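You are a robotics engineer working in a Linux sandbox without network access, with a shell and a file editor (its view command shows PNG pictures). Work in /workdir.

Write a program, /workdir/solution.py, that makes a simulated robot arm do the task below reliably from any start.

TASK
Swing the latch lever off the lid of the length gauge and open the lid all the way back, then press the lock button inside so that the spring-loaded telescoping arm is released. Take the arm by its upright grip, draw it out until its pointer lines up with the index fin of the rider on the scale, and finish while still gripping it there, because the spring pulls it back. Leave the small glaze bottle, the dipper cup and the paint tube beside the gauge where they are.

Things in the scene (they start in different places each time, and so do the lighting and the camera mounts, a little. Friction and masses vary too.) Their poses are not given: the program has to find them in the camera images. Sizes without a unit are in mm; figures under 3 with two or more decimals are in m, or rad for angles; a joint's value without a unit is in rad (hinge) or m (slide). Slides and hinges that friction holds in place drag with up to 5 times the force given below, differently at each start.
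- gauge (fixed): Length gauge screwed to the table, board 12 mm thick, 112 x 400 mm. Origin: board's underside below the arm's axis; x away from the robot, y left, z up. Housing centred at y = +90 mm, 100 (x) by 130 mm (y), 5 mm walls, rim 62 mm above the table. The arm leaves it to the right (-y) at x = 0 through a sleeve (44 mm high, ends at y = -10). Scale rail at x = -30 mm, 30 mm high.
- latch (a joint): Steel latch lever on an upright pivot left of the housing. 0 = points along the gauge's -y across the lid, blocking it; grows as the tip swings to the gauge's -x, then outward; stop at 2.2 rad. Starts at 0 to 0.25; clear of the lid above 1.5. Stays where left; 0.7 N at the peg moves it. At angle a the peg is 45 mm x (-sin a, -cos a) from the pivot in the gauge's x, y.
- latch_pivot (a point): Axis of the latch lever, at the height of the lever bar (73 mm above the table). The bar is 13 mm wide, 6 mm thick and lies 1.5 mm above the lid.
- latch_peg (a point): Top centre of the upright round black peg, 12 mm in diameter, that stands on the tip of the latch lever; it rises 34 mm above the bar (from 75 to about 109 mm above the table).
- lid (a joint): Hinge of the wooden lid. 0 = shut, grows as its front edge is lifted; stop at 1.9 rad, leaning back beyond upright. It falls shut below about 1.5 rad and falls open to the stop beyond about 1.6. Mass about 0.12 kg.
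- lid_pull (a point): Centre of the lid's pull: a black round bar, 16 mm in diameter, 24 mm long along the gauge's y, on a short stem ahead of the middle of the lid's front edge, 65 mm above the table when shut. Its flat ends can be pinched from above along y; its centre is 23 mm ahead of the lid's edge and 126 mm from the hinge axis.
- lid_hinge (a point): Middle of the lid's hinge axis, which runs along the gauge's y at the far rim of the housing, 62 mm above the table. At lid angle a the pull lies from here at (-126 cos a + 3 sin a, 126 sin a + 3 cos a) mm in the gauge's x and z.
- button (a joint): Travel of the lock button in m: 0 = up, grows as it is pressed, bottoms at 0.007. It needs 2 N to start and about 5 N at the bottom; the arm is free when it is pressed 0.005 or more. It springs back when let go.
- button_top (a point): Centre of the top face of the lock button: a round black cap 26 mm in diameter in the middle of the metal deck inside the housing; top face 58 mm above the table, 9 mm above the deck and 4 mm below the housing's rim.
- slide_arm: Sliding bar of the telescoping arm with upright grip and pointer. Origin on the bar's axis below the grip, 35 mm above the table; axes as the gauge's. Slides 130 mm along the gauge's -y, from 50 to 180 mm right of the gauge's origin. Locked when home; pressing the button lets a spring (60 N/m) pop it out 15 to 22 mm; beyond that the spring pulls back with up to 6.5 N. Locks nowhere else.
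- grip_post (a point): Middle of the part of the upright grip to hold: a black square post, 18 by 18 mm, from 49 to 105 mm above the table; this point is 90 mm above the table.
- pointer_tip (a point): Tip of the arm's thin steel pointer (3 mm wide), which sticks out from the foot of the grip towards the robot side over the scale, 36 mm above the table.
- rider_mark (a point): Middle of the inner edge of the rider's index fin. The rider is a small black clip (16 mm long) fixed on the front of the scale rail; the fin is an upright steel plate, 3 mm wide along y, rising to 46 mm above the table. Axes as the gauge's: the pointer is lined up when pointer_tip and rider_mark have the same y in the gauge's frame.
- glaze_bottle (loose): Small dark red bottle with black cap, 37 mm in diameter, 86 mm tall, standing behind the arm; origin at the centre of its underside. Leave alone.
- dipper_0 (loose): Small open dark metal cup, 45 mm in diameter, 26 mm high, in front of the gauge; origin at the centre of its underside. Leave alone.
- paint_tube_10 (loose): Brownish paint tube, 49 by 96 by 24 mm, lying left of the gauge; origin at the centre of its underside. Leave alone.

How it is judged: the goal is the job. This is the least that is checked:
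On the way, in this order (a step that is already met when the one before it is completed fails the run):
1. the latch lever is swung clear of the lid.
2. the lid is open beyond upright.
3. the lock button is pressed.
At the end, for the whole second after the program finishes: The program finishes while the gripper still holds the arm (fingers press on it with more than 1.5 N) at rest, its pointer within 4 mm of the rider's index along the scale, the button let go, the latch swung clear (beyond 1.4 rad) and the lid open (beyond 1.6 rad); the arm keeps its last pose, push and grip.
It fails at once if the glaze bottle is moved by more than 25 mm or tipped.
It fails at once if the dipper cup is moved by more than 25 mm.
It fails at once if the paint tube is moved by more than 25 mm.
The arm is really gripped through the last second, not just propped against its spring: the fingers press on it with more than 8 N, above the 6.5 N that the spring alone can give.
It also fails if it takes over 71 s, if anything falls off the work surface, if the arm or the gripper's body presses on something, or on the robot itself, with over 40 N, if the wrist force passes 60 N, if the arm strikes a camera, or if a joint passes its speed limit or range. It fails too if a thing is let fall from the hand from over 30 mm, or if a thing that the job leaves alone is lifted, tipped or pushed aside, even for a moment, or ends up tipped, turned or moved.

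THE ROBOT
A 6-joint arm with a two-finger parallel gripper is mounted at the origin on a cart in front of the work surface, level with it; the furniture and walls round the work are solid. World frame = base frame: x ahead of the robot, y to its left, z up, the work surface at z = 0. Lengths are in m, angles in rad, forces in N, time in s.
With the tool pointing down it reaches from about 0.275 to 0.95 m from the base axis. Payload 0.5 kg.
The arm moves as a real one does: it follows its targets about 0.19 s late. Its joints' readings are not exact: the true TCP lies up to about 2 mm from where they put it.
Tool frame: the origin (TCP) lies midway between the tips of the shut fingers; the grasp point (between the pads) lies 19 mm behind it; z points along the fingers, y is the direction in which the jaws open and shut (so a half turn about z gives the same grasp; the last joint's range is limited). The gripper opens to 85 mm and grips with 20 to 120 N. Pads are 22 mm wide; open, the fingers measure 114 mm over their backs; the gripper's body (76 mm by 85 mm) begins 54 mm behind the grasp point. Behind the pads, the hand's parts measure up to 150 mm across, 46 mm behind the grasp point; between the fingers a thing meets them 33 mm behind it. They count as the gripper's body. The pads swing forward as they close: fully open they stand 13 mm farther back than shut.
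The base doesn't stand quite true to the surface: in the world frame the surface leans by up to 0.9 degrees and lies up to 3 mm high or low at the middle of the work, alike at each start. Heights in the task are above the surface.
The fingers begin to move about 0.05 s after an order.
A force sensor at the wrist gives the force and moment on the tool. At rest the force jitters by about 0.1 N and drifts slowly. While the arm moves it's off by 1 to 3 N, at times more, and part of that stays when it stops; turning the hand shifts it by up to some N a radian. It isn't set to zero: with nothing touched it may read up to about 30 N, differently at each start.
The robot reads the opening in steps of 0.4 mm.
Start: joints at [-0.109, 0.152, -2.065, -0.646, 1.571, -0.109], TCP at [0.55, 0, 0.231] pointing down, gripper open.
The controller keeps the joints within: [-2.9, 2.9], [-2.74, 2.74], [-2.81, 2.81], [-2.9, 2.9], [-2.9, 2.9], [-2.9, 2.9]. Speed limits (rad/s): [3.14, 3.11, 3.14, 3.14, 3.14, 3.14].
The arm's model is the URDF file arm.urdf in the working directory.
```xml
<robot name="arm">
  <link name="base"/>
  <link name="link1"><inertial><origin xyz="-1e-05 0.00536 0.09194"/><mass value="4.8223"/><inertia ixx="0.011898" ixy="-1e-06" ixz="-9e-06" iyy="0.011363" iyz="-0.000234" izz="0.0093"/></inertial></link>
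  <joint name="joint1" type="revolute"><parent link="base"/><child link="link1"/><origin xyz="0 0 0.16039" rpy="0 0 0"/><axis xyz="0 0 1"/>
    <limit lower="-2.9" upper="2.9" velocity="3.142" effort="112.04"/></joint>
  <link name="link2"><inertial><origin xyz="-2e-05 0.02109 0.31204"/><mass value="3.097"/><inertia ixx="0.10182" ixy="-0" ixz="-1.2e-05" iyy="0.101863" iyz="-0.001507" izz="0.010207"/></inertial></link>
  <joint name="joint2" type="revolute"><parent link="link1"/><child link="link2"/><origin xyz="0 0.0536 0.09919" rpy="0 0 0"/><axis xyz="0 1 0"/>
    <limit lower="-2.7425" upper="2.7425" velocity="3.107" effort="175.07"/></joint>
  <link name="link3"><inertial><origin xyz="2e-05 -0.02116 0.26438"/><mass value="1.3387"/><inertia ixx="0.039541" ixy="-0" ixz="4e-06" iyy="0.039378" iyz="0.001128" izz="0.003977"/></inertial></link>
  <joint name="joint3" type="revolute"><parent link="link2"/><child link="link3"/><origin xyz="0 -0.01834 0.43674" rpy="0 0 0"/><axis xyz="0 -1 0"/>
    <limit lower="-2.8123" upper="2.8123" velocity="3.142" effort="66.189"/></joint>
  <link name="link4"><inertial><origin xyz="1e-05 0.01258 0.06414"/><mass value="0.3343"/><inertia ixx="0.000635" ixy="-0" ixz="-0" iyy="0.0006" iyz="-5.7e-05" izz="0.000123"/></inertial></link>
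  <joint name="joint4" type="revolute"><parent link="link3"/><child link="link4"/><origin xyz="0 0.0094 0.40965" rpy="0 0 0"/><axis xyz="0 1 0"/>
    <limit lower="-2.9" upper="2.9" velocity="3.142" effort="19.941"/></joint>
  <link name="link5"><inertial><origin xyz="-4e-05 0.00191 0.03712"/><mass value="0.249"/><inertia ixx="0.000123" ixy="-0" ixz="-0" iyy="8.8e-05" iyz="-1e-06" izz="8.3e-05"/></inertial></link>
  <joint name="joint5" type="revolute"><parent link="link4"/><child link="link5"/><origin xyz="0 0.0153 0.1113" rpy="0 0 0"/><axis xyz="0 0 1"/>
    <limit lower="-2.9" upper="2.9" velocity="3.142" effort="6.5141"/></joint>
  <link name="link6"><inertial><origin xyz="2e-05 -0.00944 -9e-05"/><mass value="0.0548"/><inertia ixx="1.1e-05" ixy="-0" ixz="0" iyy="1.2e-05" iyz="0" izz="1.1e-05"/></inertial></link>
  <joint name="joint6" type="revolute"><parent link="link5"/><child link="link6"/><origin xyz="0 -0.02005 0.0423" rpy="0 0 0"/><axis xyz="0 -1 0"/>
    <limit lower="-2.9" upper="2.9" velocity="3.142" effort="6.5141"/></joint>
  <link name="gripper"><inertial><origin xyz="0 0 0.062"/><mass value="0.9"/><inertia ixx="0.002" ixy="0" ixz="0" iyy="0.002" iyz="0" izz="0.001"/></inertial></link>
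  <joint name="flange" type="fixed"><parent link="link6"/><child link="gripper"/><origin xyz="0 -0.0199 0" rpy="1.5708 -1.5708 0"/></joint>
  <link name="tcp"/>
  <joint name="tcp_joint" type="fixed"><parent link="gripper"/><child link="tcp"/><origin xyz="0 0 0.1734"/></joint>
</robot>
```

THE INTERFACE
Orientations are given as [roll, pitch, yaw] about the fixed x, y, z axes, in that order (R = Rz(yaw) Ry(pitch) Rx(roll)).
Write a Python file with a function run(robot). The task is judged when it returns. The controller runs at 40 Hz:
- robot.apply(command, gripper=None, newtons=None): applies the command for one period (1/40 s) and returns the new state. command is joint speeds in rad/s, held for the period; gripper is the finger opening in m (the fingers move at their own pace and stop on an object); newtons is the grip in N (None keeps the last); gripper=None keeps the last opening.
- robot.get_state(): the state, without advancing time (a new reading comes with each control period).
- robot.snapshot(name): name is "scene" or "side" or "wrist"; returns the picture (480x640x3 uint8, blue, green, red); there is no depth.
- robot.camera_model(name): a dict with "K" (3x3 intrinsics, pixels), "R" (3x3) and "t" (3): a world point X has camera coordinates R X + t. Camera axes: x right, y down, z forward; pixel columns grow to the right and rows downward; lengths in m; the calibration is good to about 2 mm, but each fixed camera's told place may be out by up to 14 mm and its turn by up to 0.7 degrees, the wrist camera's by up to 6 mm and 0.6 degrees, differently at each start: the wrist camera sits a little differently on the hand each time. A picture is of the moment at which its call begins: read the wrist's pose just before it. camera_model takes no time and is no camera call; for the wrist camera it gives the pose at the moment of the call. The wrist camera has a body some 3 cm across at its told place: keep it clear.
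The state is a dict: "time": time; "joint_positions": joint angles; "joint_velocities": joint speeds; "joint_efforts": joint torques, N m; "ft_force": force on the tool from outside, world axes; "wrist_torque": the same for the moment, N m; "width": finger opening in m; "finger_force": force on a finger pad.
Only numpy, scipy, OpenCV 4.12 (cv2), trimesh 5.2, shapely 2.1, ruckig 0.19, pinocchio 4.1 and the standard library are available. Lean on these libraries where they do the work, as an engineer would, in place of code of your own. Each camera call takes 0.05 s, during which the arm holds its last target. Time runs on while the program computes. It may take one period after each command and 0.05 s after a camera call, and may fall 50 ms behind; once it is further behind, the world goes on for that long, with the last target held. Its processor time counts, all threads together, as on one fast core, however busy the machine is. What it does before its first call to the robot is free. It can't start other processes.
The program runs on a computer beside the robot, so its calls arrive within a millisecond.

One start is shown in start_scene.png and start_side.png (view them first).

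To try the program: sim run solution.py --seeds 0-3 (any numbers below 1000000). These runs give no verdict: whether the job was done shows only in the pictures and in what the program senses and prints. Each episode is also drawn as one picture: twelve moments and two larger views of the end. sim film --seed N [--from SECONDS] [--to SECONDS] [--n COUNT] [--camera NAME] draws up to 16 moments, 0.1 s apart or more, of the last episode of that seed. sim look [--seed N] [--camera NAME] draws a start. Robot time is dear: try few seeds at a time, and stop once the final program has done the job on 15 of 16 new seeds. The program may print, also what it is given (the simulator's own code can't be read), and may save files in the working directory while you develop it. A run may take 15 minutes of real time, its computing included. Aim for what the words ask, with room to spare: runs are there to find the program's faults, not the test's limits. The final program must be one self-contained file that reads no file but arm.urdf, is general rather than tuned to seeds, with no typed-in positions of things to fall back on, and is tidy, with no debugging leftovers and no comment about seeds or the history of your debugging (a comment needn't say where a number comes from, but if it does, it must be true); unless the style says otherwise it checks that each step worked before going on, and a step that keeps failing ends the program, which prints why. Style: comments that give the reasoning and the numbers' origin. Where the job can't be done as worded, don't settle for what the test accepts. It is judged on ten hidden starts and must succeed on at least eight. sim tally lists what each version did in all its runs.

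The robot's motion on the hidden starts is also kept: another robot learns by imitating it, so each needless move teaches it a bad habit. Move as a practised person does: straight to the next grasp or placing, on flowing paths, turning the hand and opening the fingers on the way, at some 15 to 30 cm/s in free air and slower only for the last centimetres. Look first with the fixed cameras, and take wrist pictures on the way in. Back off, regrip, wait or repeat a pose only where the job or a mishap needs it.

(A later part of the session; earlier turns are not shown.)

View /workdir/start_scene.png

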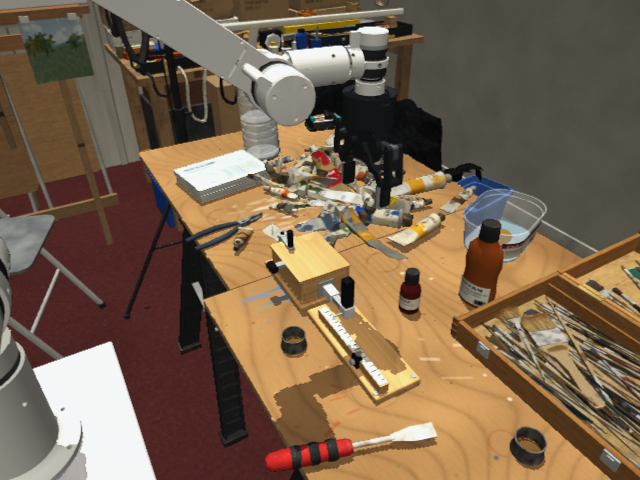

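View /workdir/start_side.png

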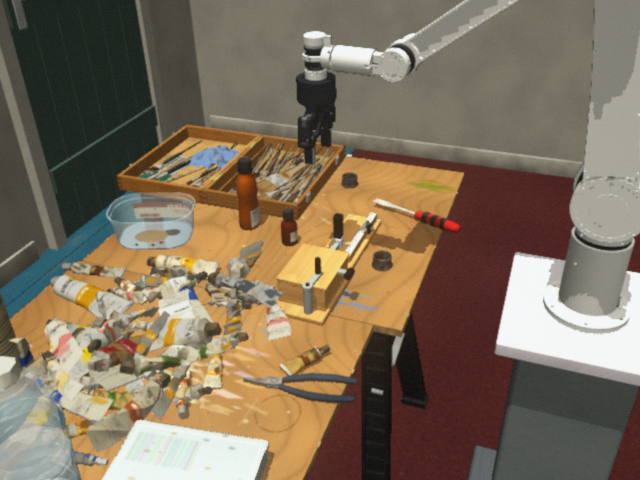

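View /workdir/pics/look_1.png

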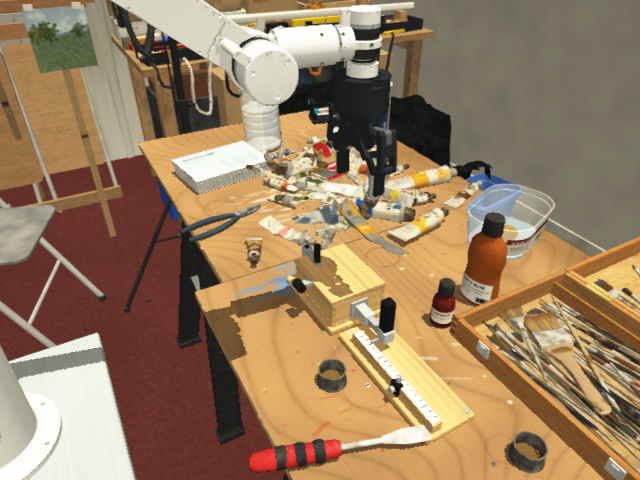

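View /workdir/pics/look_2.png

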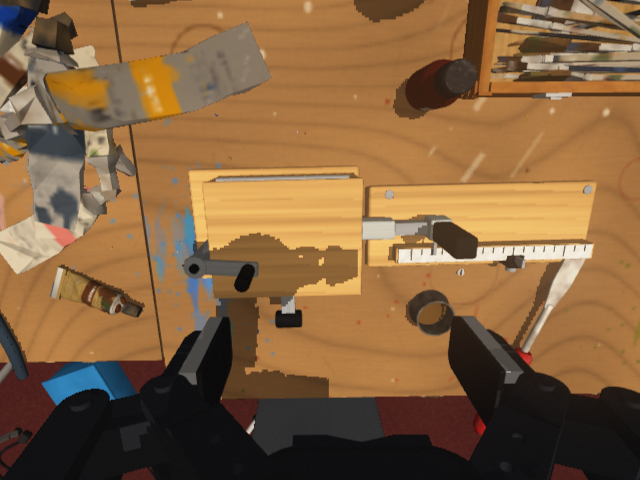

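```bash
cd /workdir; mkdir -p data; cat > grab.py <<'E'
import pickle,time,numpy as np
def run(robot):
    d={}
    for n in("wrist","scene","side"):
        d[n]=(robot.camera_model(n),robot.snapshot(n))
    d['s']=robot.get_state()
    import os
    k=len(os.listdir('data'))
    pickle.dump(d,open(f'data/g{time.time():.3f}.pkl','wb'))
    np.set_printoptions(precision=4,suppress=True)
    for n in("wrist","scene","side"):
        m=d[n][0];R=np.array(m['R']);print(n,np.array(m['K']).ravel(),-R.T@m['t'],R.ravel())
    print(d['s'])
E
sim run grab.py --seeds 0-7; ls data
```

```text
seed 0: ran (1.45 s)
  peaks (forces smoothed over 0.04 s; joint_speed as a share of its limit): {'wrist_N': 0.08, 'joint_speed': 0.0}
  printed:
    wrist [371.162    0.     312.3462   0.     371.162  244.9908   0.       0.
       1.    ] [0.6234 0.0149 0.3732] [ 0.0005 -1.     -0.0001 -0.9563 -0.0005  0.2922 -0.2922 -0.0001 -0.9563]
    scene [502.8655   0.     322.0209   0.     502.8655 238.3294   0.       0.
       1.    ] [ 0.1719 -0.5831  0.5847] [ 0.8776 -0.4779 -0.0381 -0.2897 -0.4654 -0.8364  0.3819  0.745  -0.5469]
    side [649.3149   0.     318.16     0.     649.3149 238.9302   0.       0.
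       1.    ] [0.1199 1.1206 0.8178] [-0.9363 -0.3511 -0.0117 -0.1852  0.5215 -0.8329  0.2985 -0.7776 -0.5533]
    {'time': 0.15, 'joint_positions': array([-0.1092,  0.1521, -2.0659, -0.6454,  1.5708, -0.1092]), 'joint_velocities': array([-0.    ,  0.    ,  0.0003,  0.0002, -0.0006,  0.0001]), 'joint_efforts': array([ -0.1278, -16.8851,  13.0332,  -2.0409,  -0.0068,  -0.0088]), 'ft_force': array([ 3.0311,  5.7383, -9.5278]), 'wrist_torque': array([ 0.1082, -0.0848, -0.0108]), 'finger_force': 0.0, 'width': 0.08552699999999999}
seed 1: ran (1.45 s)
  peaks (forces smoothed over 0.04 s; joint_speed as a share of its limit): {'wrist_N': 0.08, 'joint_speed': 0.0}
  printed:
    wrist [371.162    0.     312.3462   0.     371.162  244.9908   0.       0.
       1.    ] [0.6234 0.0149 0.3732] [ 0.0005 -1.     -0.0001 -0.9563 -0.0005  0.2922 -0.2922 -0.0001 -0.9563]
    scene [502.8655   0.     322.0209   0.     502.8655 238.3294   0.       0.
       1.    ] [ 0.1915 -0.5623  0.5799] [ 0.878  -0.4785 -0.0083 -0.2671 -0.4755 -0.8382  0.3972  0.7382 -0.5453]
    side [649.3149   0.     318.16     0.     649.3149 238.9302   0.       0.
       1.    ] [0.1377 1.1245 0.842 ] [-0.9434 -0.3317 -0.0067 -0.182   0.5342 -0.8255  0.2774 -0.7776 -0.5643]
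    {'time': 0.15, 'joint_positions': array([-0.1092,  0.1521, -2.0659, -0.6453,  1.5708, -0.1092]), 'joint_velocities': array([-0.0002,  0.0006, -0.0003,  0.    , -0.0006, -0.0006]), 'joint_efforts': array([ -0.1554, -16.8959,  13.0361,  -2.0623,  -0.0063,  -0.0004]), 'ft_force': array([ 0.8296, -5.5411, -2.4353]), 'wrist_torque': array([-0.0095,  0.0342, -0.0781]), 'finger_force': 0.0, 'width': 0.08552699999999999}
seed 2: ran (1.45 s)
  peaks (forces smoothed over 0.04 s; joint_speed as a share of its limit): {'wrist_N': 0.08, 'joint_speed': 0.0}
  printed:
    wrist [371.162    0.     312.3462   0.     371.162  244.9908   0.       0.
       1.    ] [0.6234 0.0149 0.3732] [ 0.0005 -1.     -0.0001 -0.9563 -0.0005  0.2922 -0.2922 -0.0001 -0.9563]
    scene [502.8655   0.     322.0209   0.     502.8655 238.3294   0.       0.
       1.    ] [ 0.1646 -0.5769  0.5854] [ 0.8826 -0.4701 -0.0041 -0.2631 -0.4865 -0.8331  0.3896  0.7364 -0.5531]
    side [649.3149   0.     318.16     0.     649.3149 238.9302   0.       0.
       1.    ] [0.145  1.1244 0.8385] [-0.9347 -0.3541 -0.0309 -0.1758  0.5362 -0.8256  0.3089 -0.7662 -0.5635]
    {'time': 0.15, 'joint_positions': array([-0.1092,  0.1522, -2.0659, -0.6454,  1.5708, -0.1092]), 'joint_velocities': array([-0.0004,  0.0003,  0.0004, -0.0003,  0.0001, -0.0003]), 'joint_efforts': array([ -0.1524, -16.8752,  13.0508,  -2.0421,  -0.0219,  -0.0085]), 'ft_force': array([-0.2933, -1.9964, -8.1578]), 'wrist_torque': array([ 0.142 , -0.0043,  0.0006]), 'finger_force': 0.0, 'width': 0.08552699999999999}
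seed 3: ran (1.45 s)
  peaks (forces smoothed over 0.04 s; joint_speed as a share of its limit): {'wrist_N': 0.08, 'joint_speed': 0.0}
  printed:
    wrist [371.162    0.     312.3462   0.     371.162  244.9908   0.       0.
       1.    ] [0.6234 0.0149 0.3732] [ 0.0005 -1.     -0.0001 -0.9563 -0.0005  0.2922 -0.2922 -0.0001 -0.9563]
    scene [502.8655   0.     322.0209   0.     502.8655 238.3294   0.       0.
       1.    ] [ 0.1768 -0.5635  0.5904] [ 0.8978 -0.4399  0.0198 -0.2263 -0.4995 -0.8362  0.3778  0.7463 -0.548 ]
    side [649.3149   0.     318.16     0.     649.3149 238.9302   0.       0.
       1.    ] [0.1193 1.1255 0.8367] [-0.9216 -0.3876  0.0206 -0.2329  0.5097 -0.8282  0.3105 -0.7681 -0.5601]
    {'time': 0.15, 'joint_positions': array([-0.1092,  0.1522, -2.0659, -0.6454,  1.5708, -0.1092]), 'joint_velocities': array([-0.0002, -0.0002,  0.0003,  0.0002, -0.0001, -0.0001]), 'joint_efforts': array([ -0.1435, -16.879 ,  13.0209,  -2.0233,   0.0005,   0.0143]), 'ft_force': array([2.7137, 0.0478, 0.3744]), 'wrist_torque': array([ 0.0036, -0.0313,  0.0006]), 'finger_force': 0.0, 'width': 0.08552699999999999}
seed 4: ran (1.45 s)
  peaks (forces smoothed over 0.04 s; joint_speed as a share of its limit): {'wrist_N': 0.08, 'joint_speed': 0.0}
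  printed:
    wrist [371.162    0.     312.3462   0.     371.162  244.9908   0.       0.
       1.    ] [0.6234 0.0149 0.3732] [ 0.0005 -1.     -0.0001 -0.9563 -0.0005  0.2922 -0.2922 -0.0001 -0.9563]
    scene [502.8655   0.     322.0209   0.     502.8655 238.3294   0.       0.
       1.    ] [ 0.1824 -0.5553  0.6088] [ 0.8805 -0.4739 -0.0055 -0.2791 -0.5092 -0.8141  0.383   0.7184 -0.5807]
    side [649.3149   0.     318.16     0.     649.3149 238.9302   0.       0.
       1.    ] [0.1263 1.123  0.8428] [-0.9245 -0.3805  0.0209 -0.2274  0.5067 -0.8316  0.3058 -0.7736 -0.555 ]
    {'time': 0.15, 'joint_positions': array([-0.1092,  0.1522, -2.0659, -0.6454,  1.5708, -0.1092]), 'joint_velocities': array([ 0.0001, -0.0002, -0.0003,  0.0001, -0.0004, -0.0003]), 'joint_efforts': array([ -0.1472, -16.9069,  13.0381,  -2.0491,   0.0073,  -0.0165]), 'ft_force': array([-6.8092, -0.69  , -1.9307]), 'wrist_torque': array([-0.0127,  0.1889, -0.0405]), 'finger_force': 0.0, 'width': 0.08552699999999999}
seed 5: ran (1.45 s)
  peaks (forces smoothed over 0.04 s; joint_speed as a share of its limit): {'wrist_N': 0.08, 'joint_speed': 0.0}
  printed:
    wrist [371.162    0.     312.3462   0.     371.162  244.9908   0.       0.
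       1.    ] [0.6234 0.0149 0.3732] [ 0.0005 -1.     -0.0001 -0.9563 -0.0005  0.2922 -0.2922 -0.0001 -0.9563]
    scene [502.8655   0.     322.0209   0.     502.8655 238.3294   0.       0.
       1.    ] [ 0.1826 -0.5503  0.583 ] [ 0.8691 -0.4942 -0.0184 -0.2776 -0.4566 -0.8452  0.4093  0.7397 -0.5341]
    side [649.3149   0.     318.16     0.     649.3149 238.9302   0.       0.
       1.    ] [0.1442 1.1136 0.8322] [-0.9411 -0.3372 -0.0248 -0.1741  0.546  -0.8195  0.2899 -0.7669 -0.5725]
    {'time': 0.15, 'joint_positions': array([-0.1092,  0.1521, -2.0659, -0.6454,  1.5708, -0.1092]), 'joint_velocities': array([ 0.0001,  0.0004,  0.0004,  0.0005, -0.0007, -0.0003]), 'joint_efforts': array([ -0.1459, -16.9001,  13.0244,  -2.0318,  -0.0088,  -0.0166]), 'ft_force': array([ 1.1209, -6.7608, -1.2592]), 'wrist_torque': array([-0.4532, -0.108 ,  0.1183]), 'finger_force': 0.0, 'width': 0.08552699999999999}
seed 6: ran (1.45 s)
  peaks (forces smoothed over 0.04 s; joint_speed as a share of its limit): {'wrist_N': 0.08, 'joint_speed': 0.0}
  printed:
    wrist [371.162    0.     312.3462   0.     371.162  244.9908   0.       0.
       1.    ] [0.6234 0.0149 0.3732] [ 0.0005 -1.     -0.0001 -0.9563 -0.0005  0.2922 -0.2922 -0.0001 -0.9563]
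    scene [502.8655   0.     322.0209   0.     502.8655 238.3294   0.       0.
       1.    ] [ 0.1915 -0.5487  0.6092] [ 0.8789 -0.4767 -0.0195 -0.2798 -0.4818 -0.8305  0.3865  0.7353 -0.5567]
    side [649.3149   0.     318.16     0.     649.3149 238.9302   0.       0.
       1.    ] [0.1194 1.1227 0.8484] [-0.9307 -0.3658 -0.0094 -0.2022  0.5356 -0.8199  0.3049 -0.7612 -0.5724]
    {'time': 0.15, 'joint_positions': array([-0.1092,  0.1521, -2.0659, -0.6454,  1.5708, -0.1092]), 'joint_velocities': array([-0.    ,  0.0008, -0.0004,  0.0001, -0.0003, -0.0004]), 'joint_efforts': array([ -0.1536, -16.844 ,  13.0449,  -2.0491,  -0.0113,   0.0171]), 'ft_force': array([-2.8396,  7.6225,  0.7524]), 'wrist_torque': array([ 0.1984,  0.1017, -0.2518]), 'finger_force': 0.0, 'width': 0.08552699999999999}
seed 7: ran (1.45 s)
  peaks (forces smoothed over 0.04 s; joint_speed as a share of its limit): {'wrist_N': 0.08, 'joint_speed': 0.0}
  printed:
    wrist [371.162    0.     312.3462   0.     371.162  244.9908   0.       0.
       1.    ] [0.6234 0.0149 0.3732] [ 0.0005 -1.     -0.0001 -0.9563 -0.0005  0.2922 -0.2922 -0.0001 -0.9563]
    scene [502.8655   0.     322.0209   0.     502.8655 238.3294   0.       0.
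       1.    ] [ 0.1558 -0.5697  0.5767] [ 0.8581 -0.5129 -0.0234 -0.2868 -0.4409 -0.8505  0.4259  0.7365 -0.5255]
    side [649.3149   0.     318.16     0.     649.3149 238.9302   0.       0.
       1.    ] [0.1197 1.106  0.8168] [-0.9233 -0.3837  0.0146 -0.2228  0.5043 -0.8343  0.3127 -0.7736 -0.5511]
    {'time': 0.15, 'joint_positions': array([-0.1092,  0.1521, -2.0659, -0.6453,  1.5708, -0.1092]), 'joint_velocities': array([ 0.0002, -0.0004,  0.0004,  0.0002, -0.0005, -0.0004]), 'joint_efforts': array([ -0.1444, -16.8907,  13.0261,  -2.059 ,  -0.0046,  -0.0137]), 'ft_force': array([ 1.5527, -5.3632,  0.453 ]), 'wrist_torque': array([-0.114 , -0.0368, -0.0592]), 'finger_force': 0.0, 'width': 0.08552699999999999}
8 run
g1799217080.240.pkl
g1799217080.950.pkl
g1799217081.143.pkl
g1799217082.655.pkl
g1799217086.107.pkl
g1799217086.449.pkl
g1799217086.586.pkl
g1799217088.024.pkl
```

```bash
cd /workdir; cat > mont.py <<'E'
import pickle,glob,cv2,numpy as np,os
xs={0:.1719,1:.1915,2:.1646,3:.1768,4:.1824,5:.1826,6:.1915,7:.1558}
ys=[-.5831,-.5623,-.5769,-.5635,-.5553,-.5503,-.5487,-.5697]
for f in glob.glob('data/g1*.pkl'):
    d=pickle.load(open(f,'rb'));m=d['scene'][0];c=-np.array(m['R']).T@m['t']
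    k=int(np.argmin(abs(np.array(ys)-c[1])));os.rename(f,f'data/s{k}.pkl')
D=[pickle.load(open(f'data/s{k}.pkl','rb')) for k in range(8)]
for h in (0,1):
  im=[d['wrist'][1] for d in D[4*h:4*h+4]]
  cv2.imwrite(f'pics/m{h}.png',np.vstack([np.hstack(im[:2]),np.hstack(im[2:])]))
cv2.imwrite('pics/z.png',cv2.resize(D[1]['wrist'][1][140:350,160:620],None,fx=3.5,fy=3.5,interpolation=cv2.INTER_CUBIC))
E
python3 mont.py
```

View /workdir/pics/m0.png

View /workdir/pics/m1.png

View /workdir/pics/z.png

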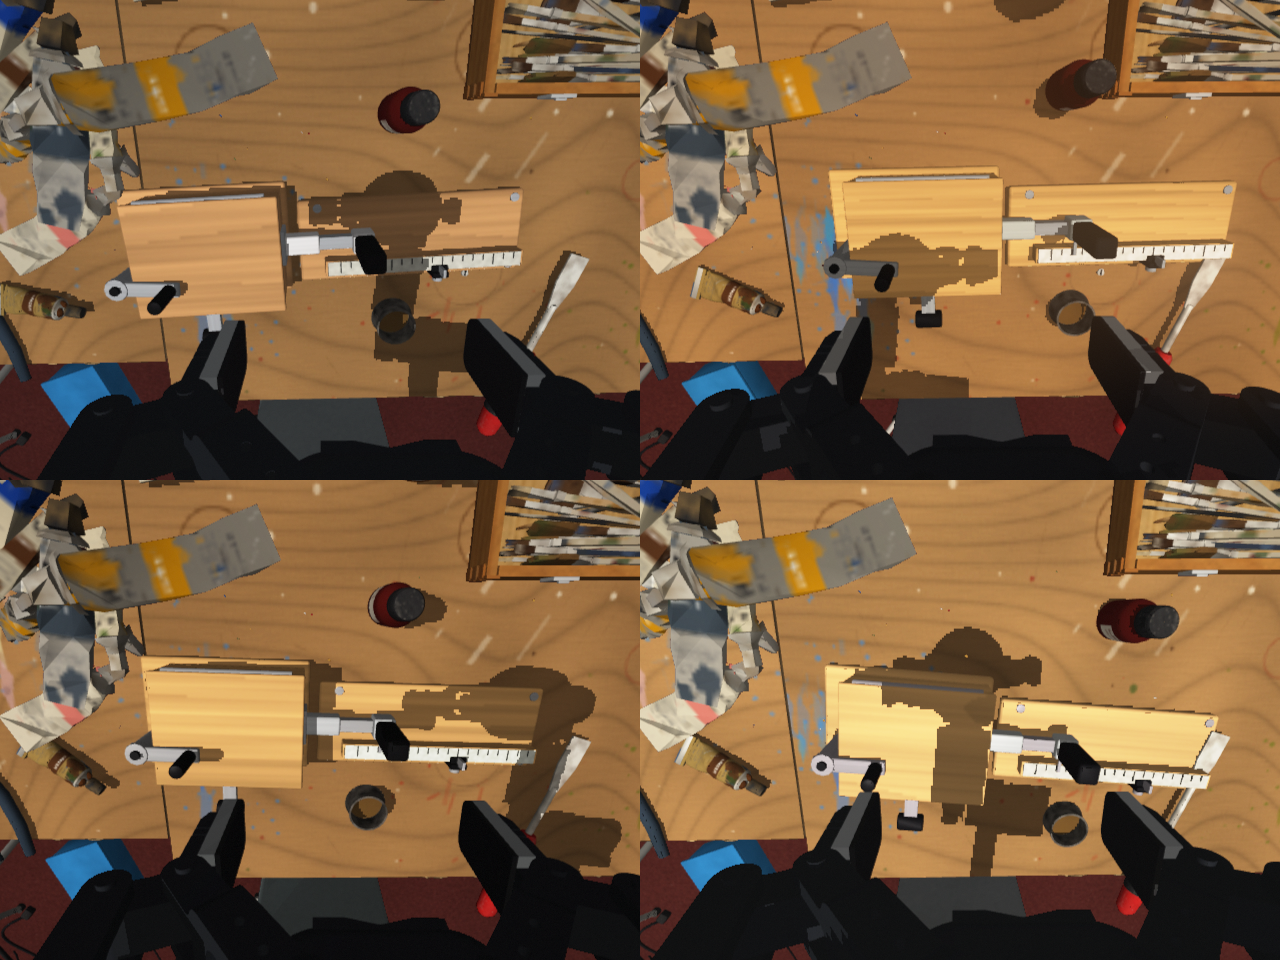

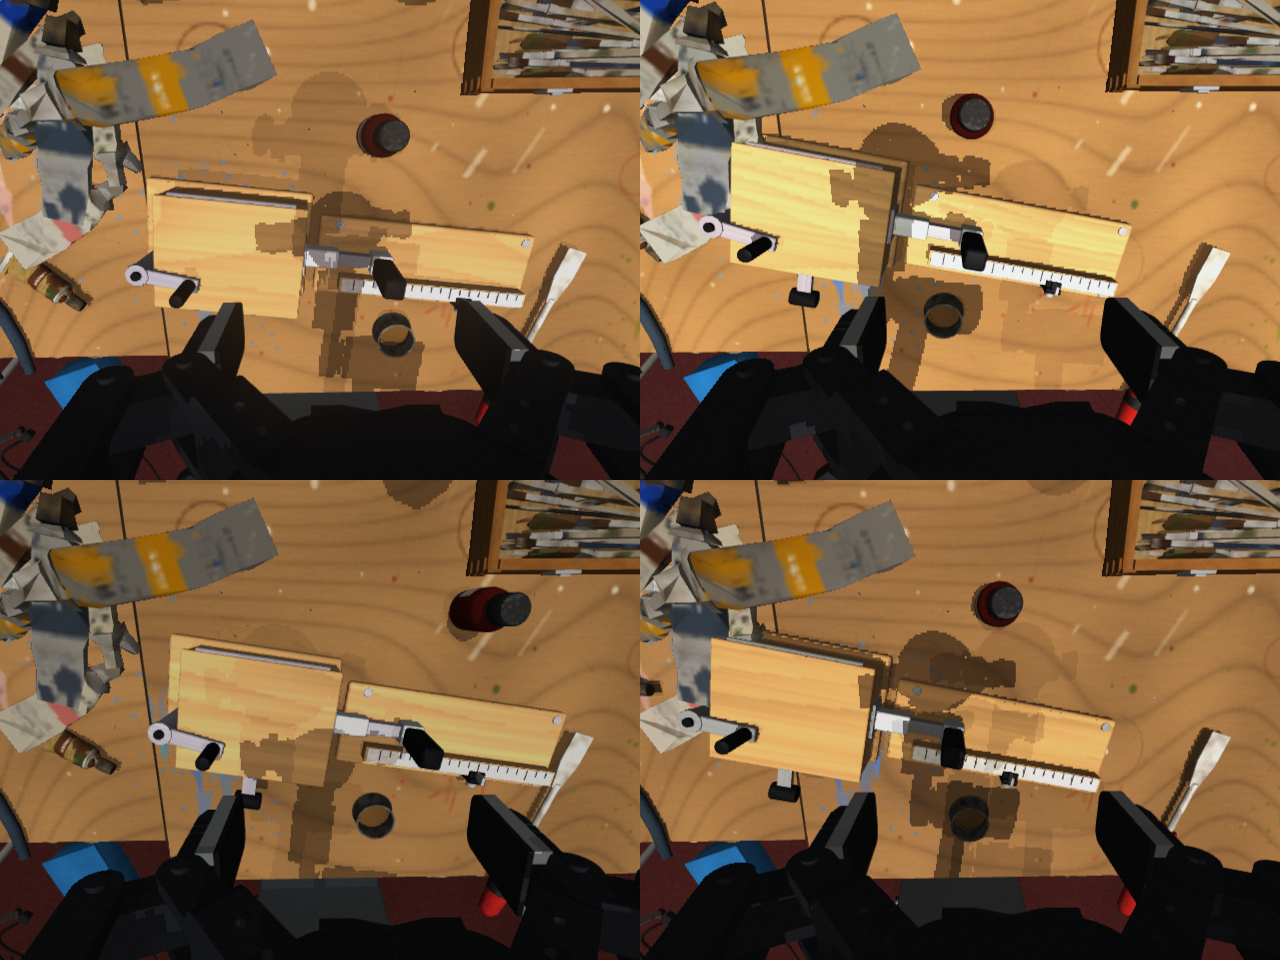

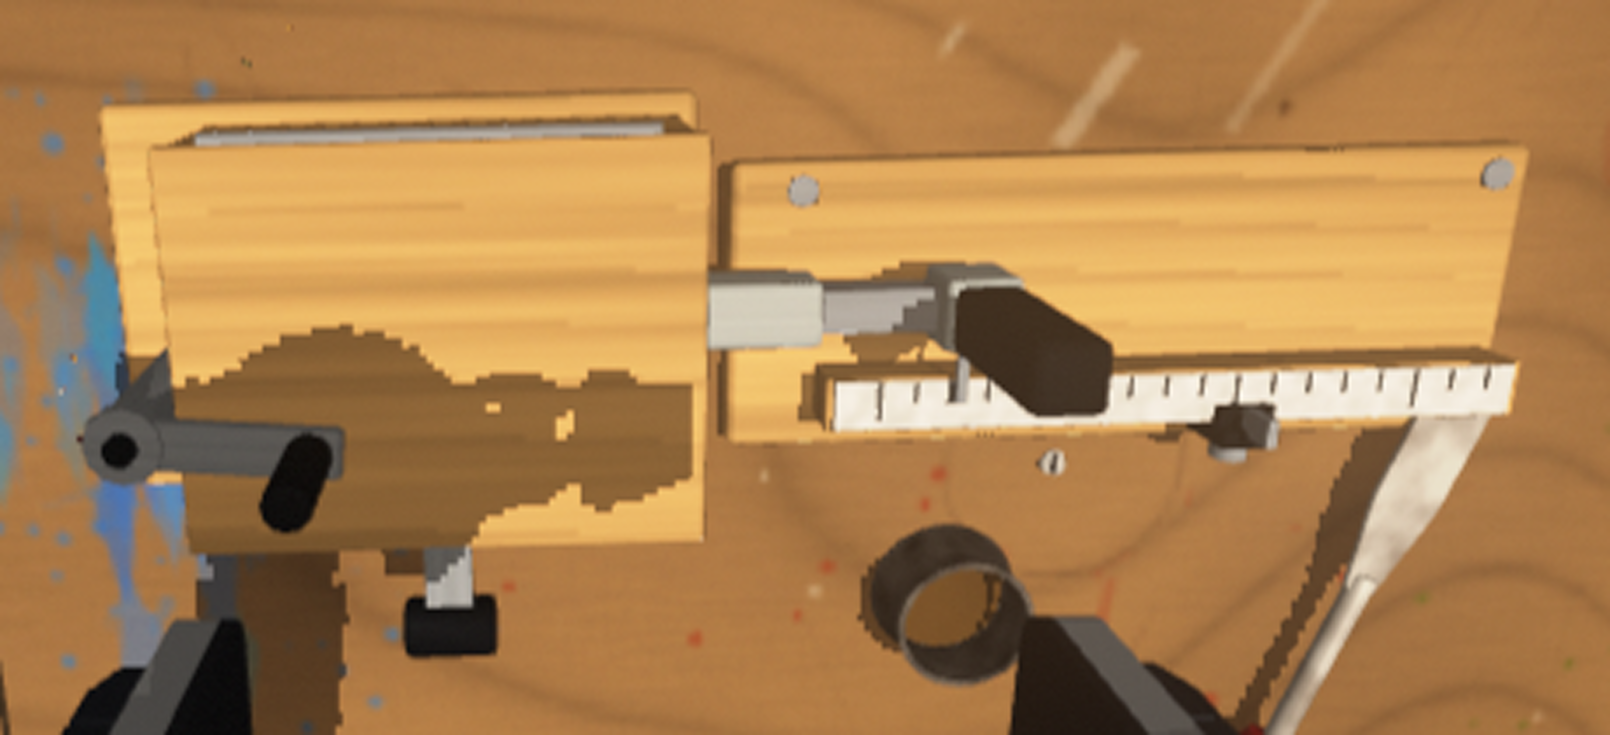

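```bash
cd /workdir; cat > kin.py <<'E'
import numpy as np, pinocchio as pin
from scipy.spatial.transform import Rotation as Rot
M=pin.buildModelFromUrdf('arm.urdf');D=M.createData();F=M.getFrameId('tcp')
def fk(q):
    pin.framesForwardKinematics(M,D,np.asarray(q,float));return D.oMf[F].homogeneous.copy()
def ik(T,q):
    q=q.copy()
    for _ in range(6):
        C=fk(q);e=np.r_[T[:3,3]-C[:3,3],pin.log3(T[:3,:3]@C[:3,:3].T)]
        J=pin.computeFrameJacobian(M,D,q,F,pin.LOCAL_WORLD_ALIGNED);q+=np.linalg.solve(J,e)
    return q
E
python3 - <<'E'
import sys;sys.path.insert(0,'/workdir')
from kin import *
import pickle
np.set_printoptions(precision=4,suppress=True)
d=pickle.load(open('data/s1.pkl','rb'));T=fk(d['s']['joint_positions']);print(T)
m=d['wrist'][0];K,R,t=[np.array(m[k]) for k in 'KRt']
C=np.eye(4);C[:3,:3]=R;C[:3,3]=t;print(np.linalg.inv(C@T))
def bp(u,v,z):
    u=u/3.5+160-.357;v=v/3.5+140-.357
    c=-R.T@t;r=R.T@np.linalg.solve(K,[u,v,1]);return (c+r*(z-c[2])/r[2])*1000
for n,p in dict(l1=(150,150,.0685),l2=(711,133,.0685),l3=(703,540,.0685),l4=(190,553,.0685),piv=(119,451,.08),pull=(450,626,.065),r1=(835,380,.03),r2=(1516,364,.03),r3=(1509,412,.03),r4=(835,431,.03),b1=(735,163,.012),b2=(1527,148,.012),b3=(727,440,.012),h1=(102,108,.012),h2=(695,93,.012)).items():print(n,bp(*p))
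E
```

```text
[[ 1.      0.     -0.0019  0.5495]
 [ 0.     -1.      0.0002  0.0001]
 [-0.0019 -0.0002 -1.      0.2306]
 [ 0.      0.      0.      1.    ]]
[[ 0.0005 -0.9569 -0.2905  0.0736]
 [ 1.      0.0005  0.0003 -0.0149]
 [-0.0001 -0.2905  0.9569 -0.1427]
 [ 0.      0.      0.      1.    ]]
l1 [583.5635 104.6402  68.5   ]
l2 [587.5634 -26.0644  68.5   ]
l3 [484.5181 -28.1672  68.5   ]
l4 [480.8107 103.2173  68.5   ]
piv [513.0154 114.9092  80.    ]
pull [458.1418  37.1938  65.    ]
r1 [515.2787 -68.3196  30.    ]
r2 [ 520.013  -255.9053   30.    ]
r3 [ 506.0222 -257.0487   30.    ]
r4 [500.2887 -69.3411  30.    ]
b1 [572.6838 -40.6563  12.    ]
b2 [ 576.9379 -259.3503   12.    ]
b3 [490.9909 -42.0197  12.    ]
h1 [587.6167 133.4379  12.    ]
h2 [591.7396 -28.8651  12.    ]
```

```bash
cd /workdir; cat kin.py > survey.py; cat >> survey.py <<'E'
import pickle
def pose(p,yaw,pitch=0):
    T=np.eye(4);T[:3,:3]=Rot.from_euler('ZY',[yaw,pitch],degrees=True).as_matrix()@np.diag([1,-1,-1.]);T[:3,3]=p;return T
def run(robot):
    s=robot.get_state();q=np.array(s['joint_positions']);log=[];shots=[]
    def snap(tag,n='wrist'):
        s=robot.get_state();m=robot.camera_model(n);shots.append((tag,n,s,m,robot.snapshot(n)))
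    for n in('wrist','scene','side'):snap('start',n)
    cur=np.r_[fk(q)[:3,3],0,0]
    for k,(w,g,T) in enumerate([((.50,.09,.135,70,0),.02,1.6),((.46,.04,.14,0,0),.045,1.4),((.52,-.10,.14,0,0),0,1.2),((.50,-.19,.125,-80,0),.045,1.6),((.44,-.14,.125,0,-30),.085,1.6)]):
        w=np.array(w);N=int(T*40)
        for i in range(1,N+17):
            u=min(i/N,1);u=u**3*(10-15*u+6*u*u);x=cur+(w-cur)*u
            qn=ik(pose(x[:3],x[3],x[4]),q);s=robot.apply((qn-q)*40,g);q=qn;log.append((q.copy(),s))
            if i==N//2:snap('mid%d'%k)
        cur=w;snap('end%d'%k)
    pickle.dump((log,shots),open('data/survey.pkl','wb'))
E
sim run survey.py --seeds 1
python3 - <<'E'
import pickle,cv2,numpy as np
log,shots=pickle.load(open('data/survey.pkl','rb'))
im=[s[4] for s in shots[3:]]
cv2.imwrite('pics/m0.png',np.vstack([np.hstack(im[i:i+3]) for i in (0,3,6)]))
cv2.imwrite('pics/m1.png',cv2.resize(im[9],None,fx=2.5,fy=2.5,interpolation=cv2.INTER_CUBIC))
for q,s in log[15:85:2]:print(round(s['time'],3),q[5].round(4),s['joint_positions'][5].round(4),s['ft_force'].round(1),round(s['width'],4))
E
```

View /workdir/pics/m0.png

View /workdir/pics/m1.png

```text
seed 1: ran (11.35 s)
  peaks (forces smoothed over 0.04 s; joint_speed as a share of its limit): {'wrist_N': 0.68, 'joint_speed': 0.46}
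seed 1 drawn, picture: /workdir/pics/film_9_1.png
1 run
0.55 -0.2196 -0.141 [ 1.4 -5.1 -1.6] 0.036
0.6 -0.2575 -0.1588 [ 1.1 -5.4 -2.4] 0.0283
0.65 -0.3009 -0.1818 [ 1.1 -5.4 -3.1] 0.0209
0.7 -0.3493 -0.2101 [ 1.2 -5.8 -3.1] 0.0201
0.75 -0.4019 -0.2438 [ 1.3 -5.1 -3.6] 0.0201
0.8 -0.4581 -0.2826 [ 0.8 -6.2 -2. ] 0.0201
0.85 -0.5171 -0.3263 [ 0.5 -6.  -2.6] 0.0201
0.9 -0.5778 -0.3743 [ 1.  -5.1 -2.1] 0.0201
0.95 -0.6393 -0.4261 [ 1.3 -5.3 -2.3] 0.0201
1.05 -0.7008 -0.5294 [-0.  -5.3 -1.7] 0.0201
1.1 -0.7612 -0.5747 [-0.  -5.3 -2.8] 0.0201
1.15 -0.8196 -0.6223 [ 0.  -6.  -3.7] 0.0201
1.2 -0.8752 -0.6728 [ 1.2 -5.3 -2.6] 0.0201
1.25 -0.9271 -0.7255 [ 1.2 -5.2 -2. ] 0.0201
1.3 -0.9746 -0.7788 [ 0.6 -5.1 -0.8] 0.0201
1.35 -1.0172 -0.8315 [ 0.9 -5.  -1.9] 0.0201
1.4 -1.0543 -0.8821 [ 1.8 -4.6 -2.9] 0.0201
1.45 -1.0857 -0.9298 [ 2.3 -4.1 -3. ] 0.0201
1.5 -1.1113 -0.9736 [ 1.  -4.9 -2.8] 0.0201
1.55 -1.131 -1.0129 [ 0.9 -4.2 -2.4] 0.0201
1.6 -1.1453 -1.0473 [ 0.4 -3.6 -3.5] 0.0201
1.65 -1.1545 -1.0764 [ 0.5 -3.7 -2.8] 0.0201
1.7 -1.1596 -1.1003 [ 0.5 -5.2 -2.8] 0.0201
1.75 -1.1616 -1.119 [ 0.7 -4.6 -2.9] 0.0201
1.8 -1.1619 -1.1331 [ 0.5 -4.3 -1.9] 0.0201
1.85 -1.1619 -1.1431 [ 1.3 -4.5 -1.4] 0.0201
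1.9 -1.1619 -1.1499 [ 1.5 -4.8 -2. ] 0.0201
1.95 -1.1619 -1.1544 [ 1.6 -4.5 -2.5] 0.0201
2.0 -1.1619 -1.1572 [ 1.2 -4.7 -2.3] 0.0201
2.05 -1.1619 -1.159 [ 1.1 -4.6 -2.3] 0.0201
2.1 -1.1619 -1.1601 [ 1.1 -4.8 -2.4] 0.0201
2.15 -1.1619 -1.1608 [ 1.  -4.7 -2.6] 0.0201
2.2 -1.1619 -1.1613 [ 1.2 -4.9 -2.8] 0.0201
2.3 -1.1615 -1.1617 [ 1.3 -4.7 -2.5] 0.0201
2.35 -1.1583 -1.1618 [ 1.1 -4.7 -2.5] 0.0259
```

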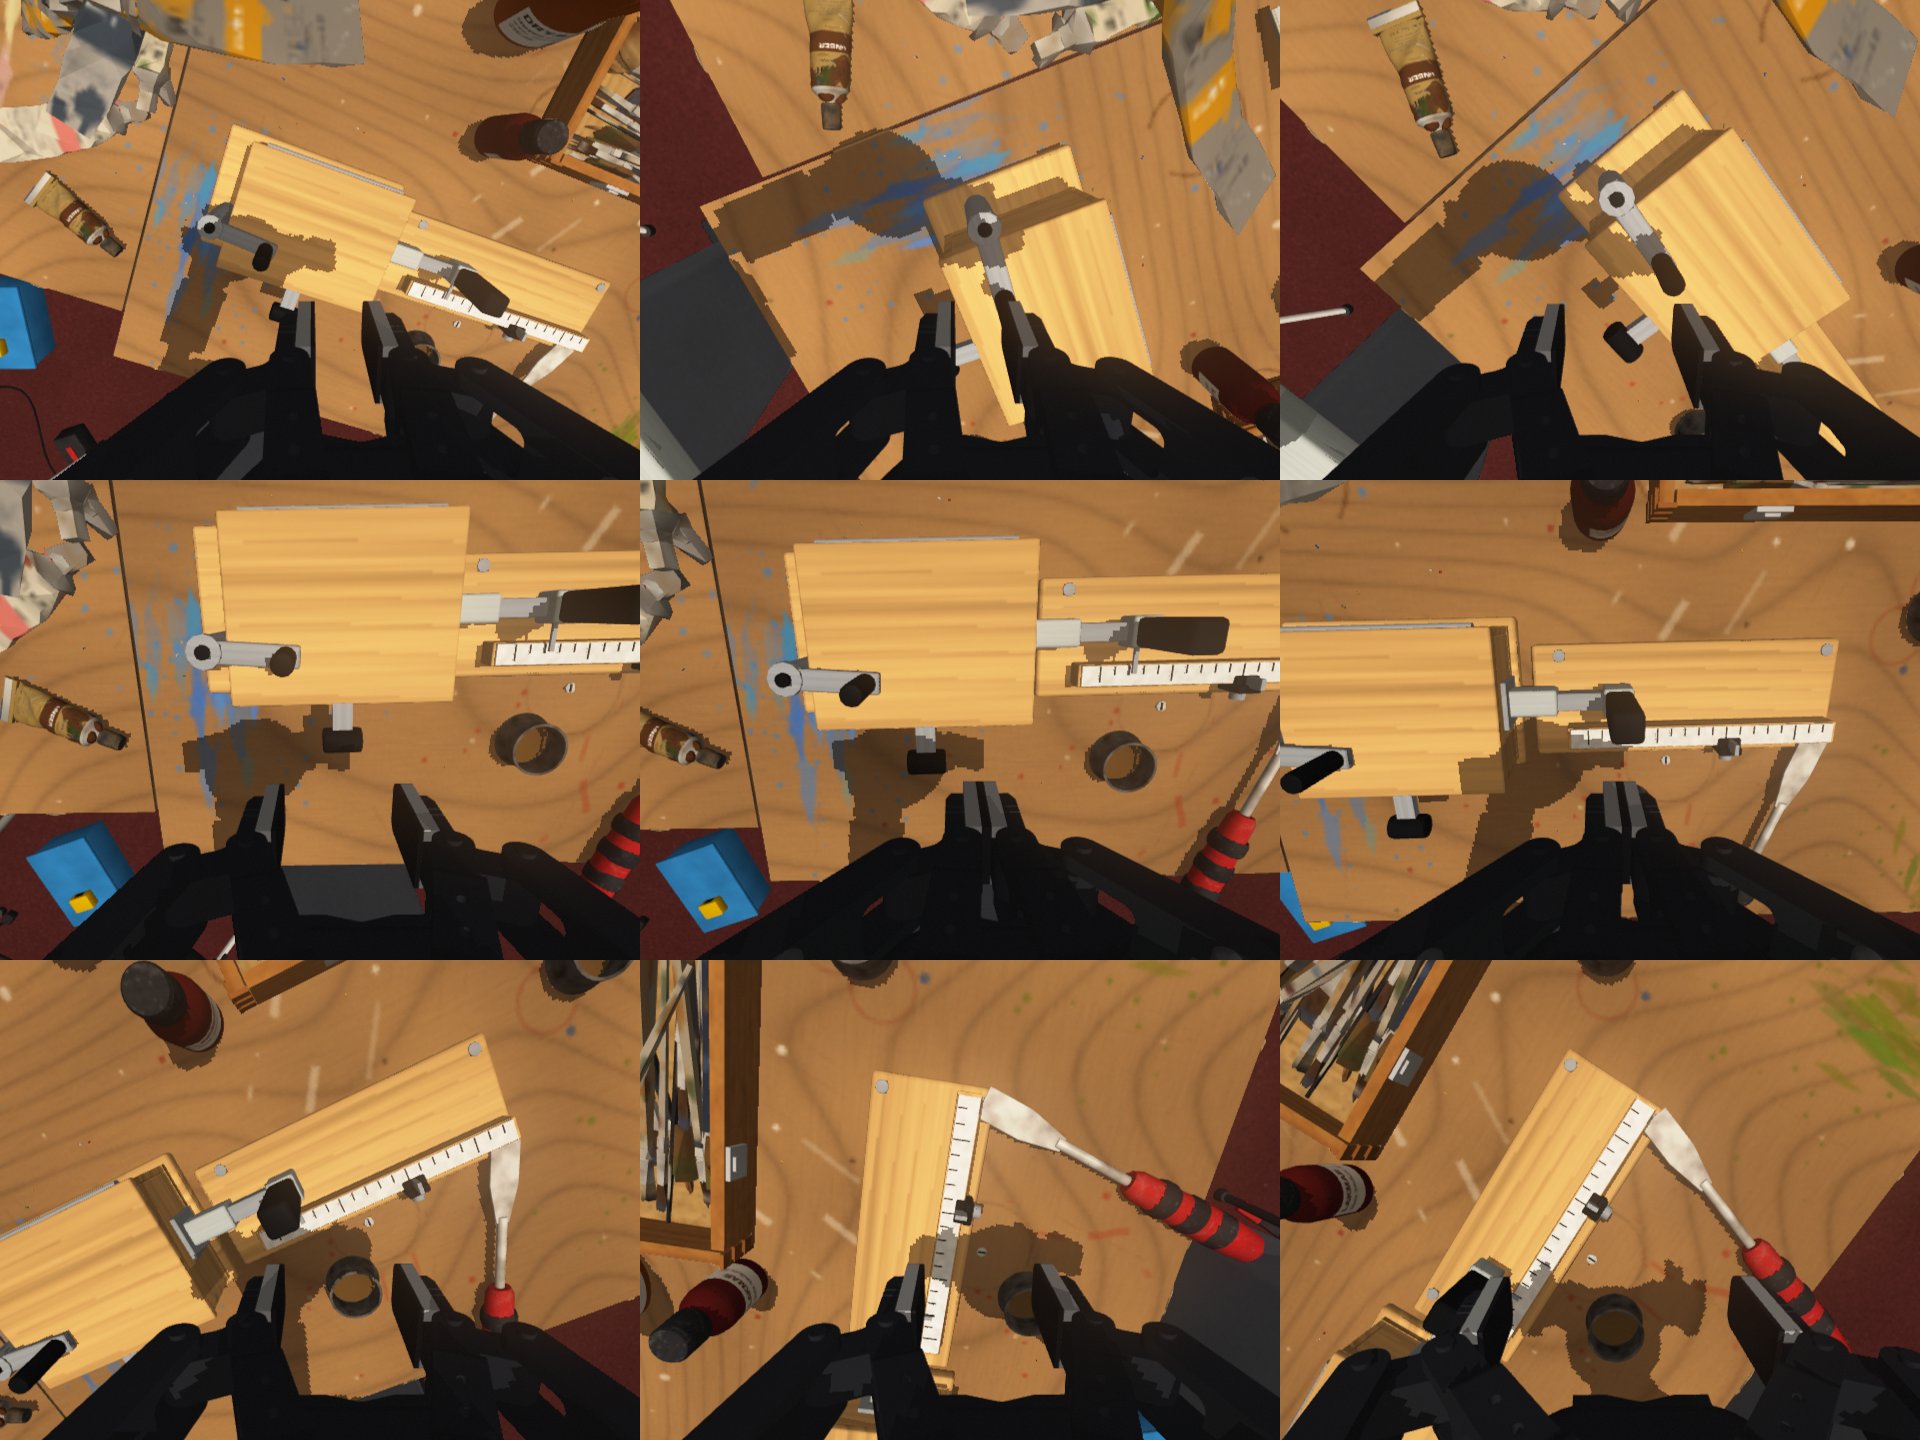

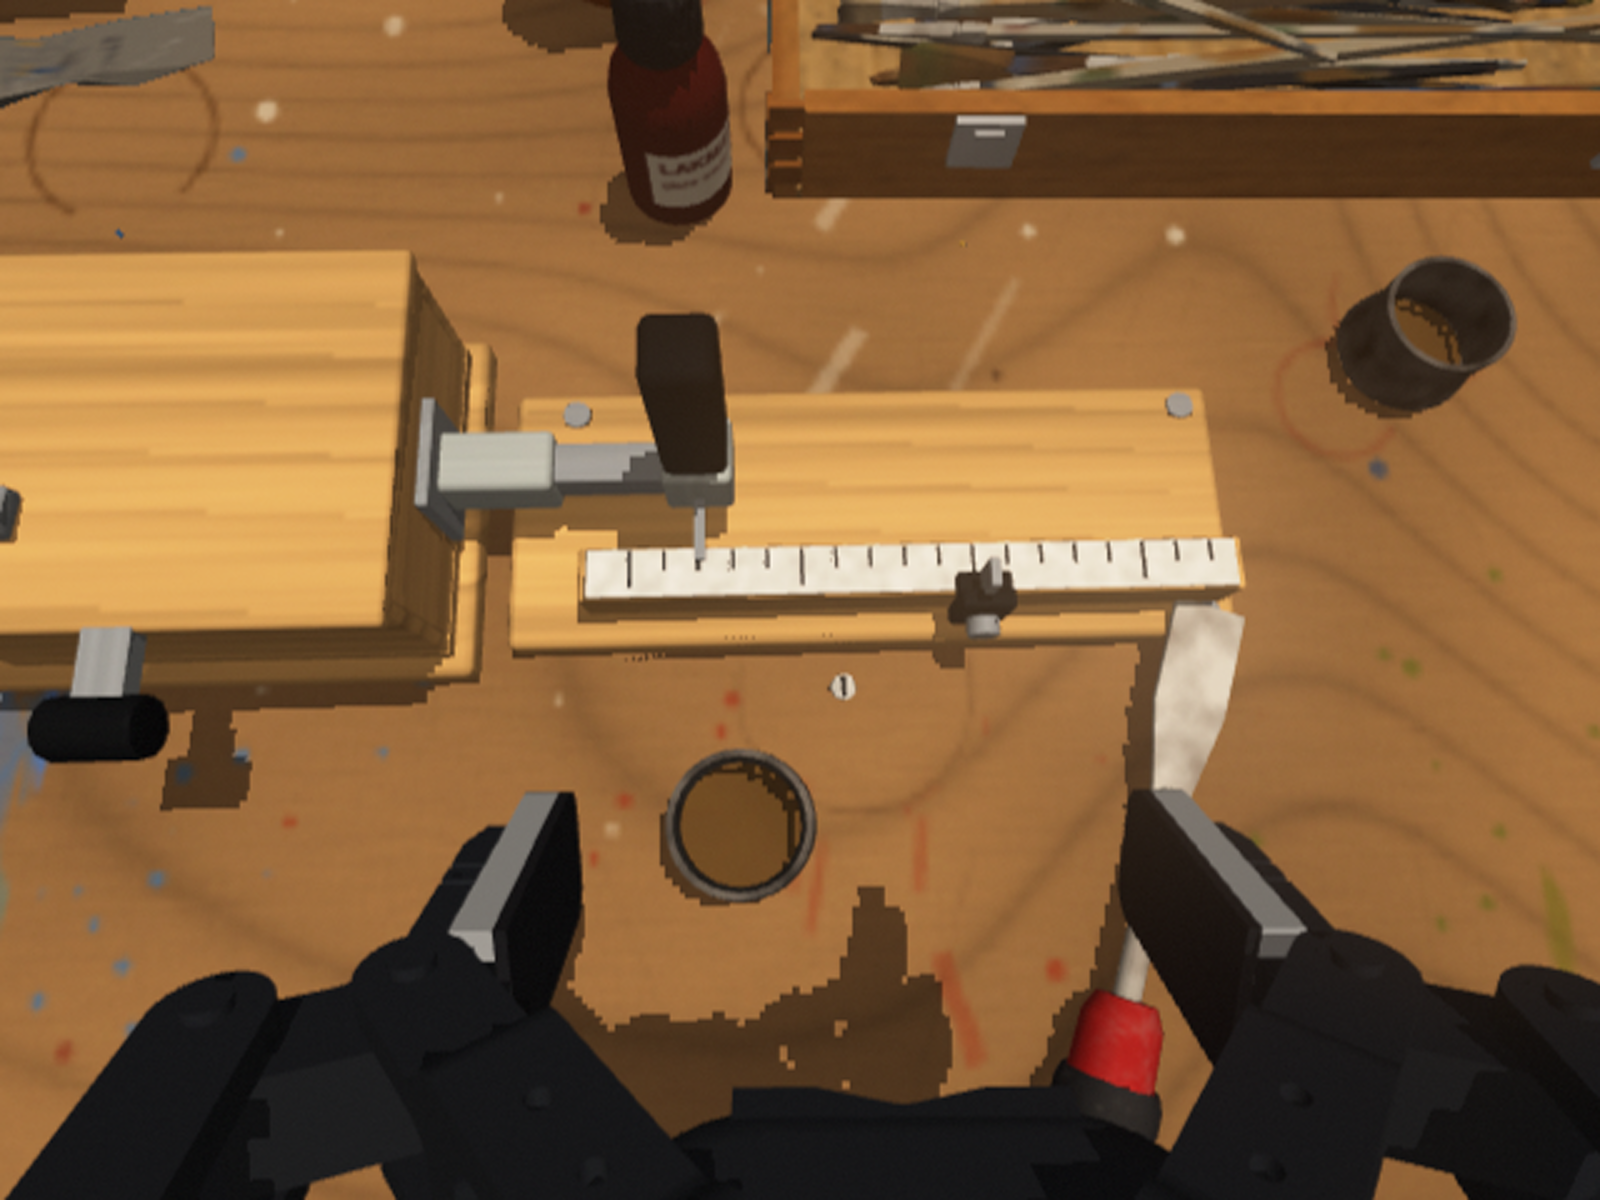

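```bash
cd /workdir; cat > zoom.py <<'E'
import pickle,cv2,numpy as np
log,shots=pickle.load(open('data/survey.pkl','rb'))
def c(i,u,v,r=50):return cv2.resize(shots[i][4][v-r:v+r,u-r:u+r],None,fx=5,fy=5,interpolation=cv2.INTER_CUBIC)
cv2.imwrite('pics/z.png',np.vstack([np.hstack([c(12,395,240),c(10,325,250),c(8,448,266)]),np.hstack([c(4,345,240),c(6,230,170),c(0,215,345)])]))
E
python3 zoom.py
```

View /workdir/pics/z.png

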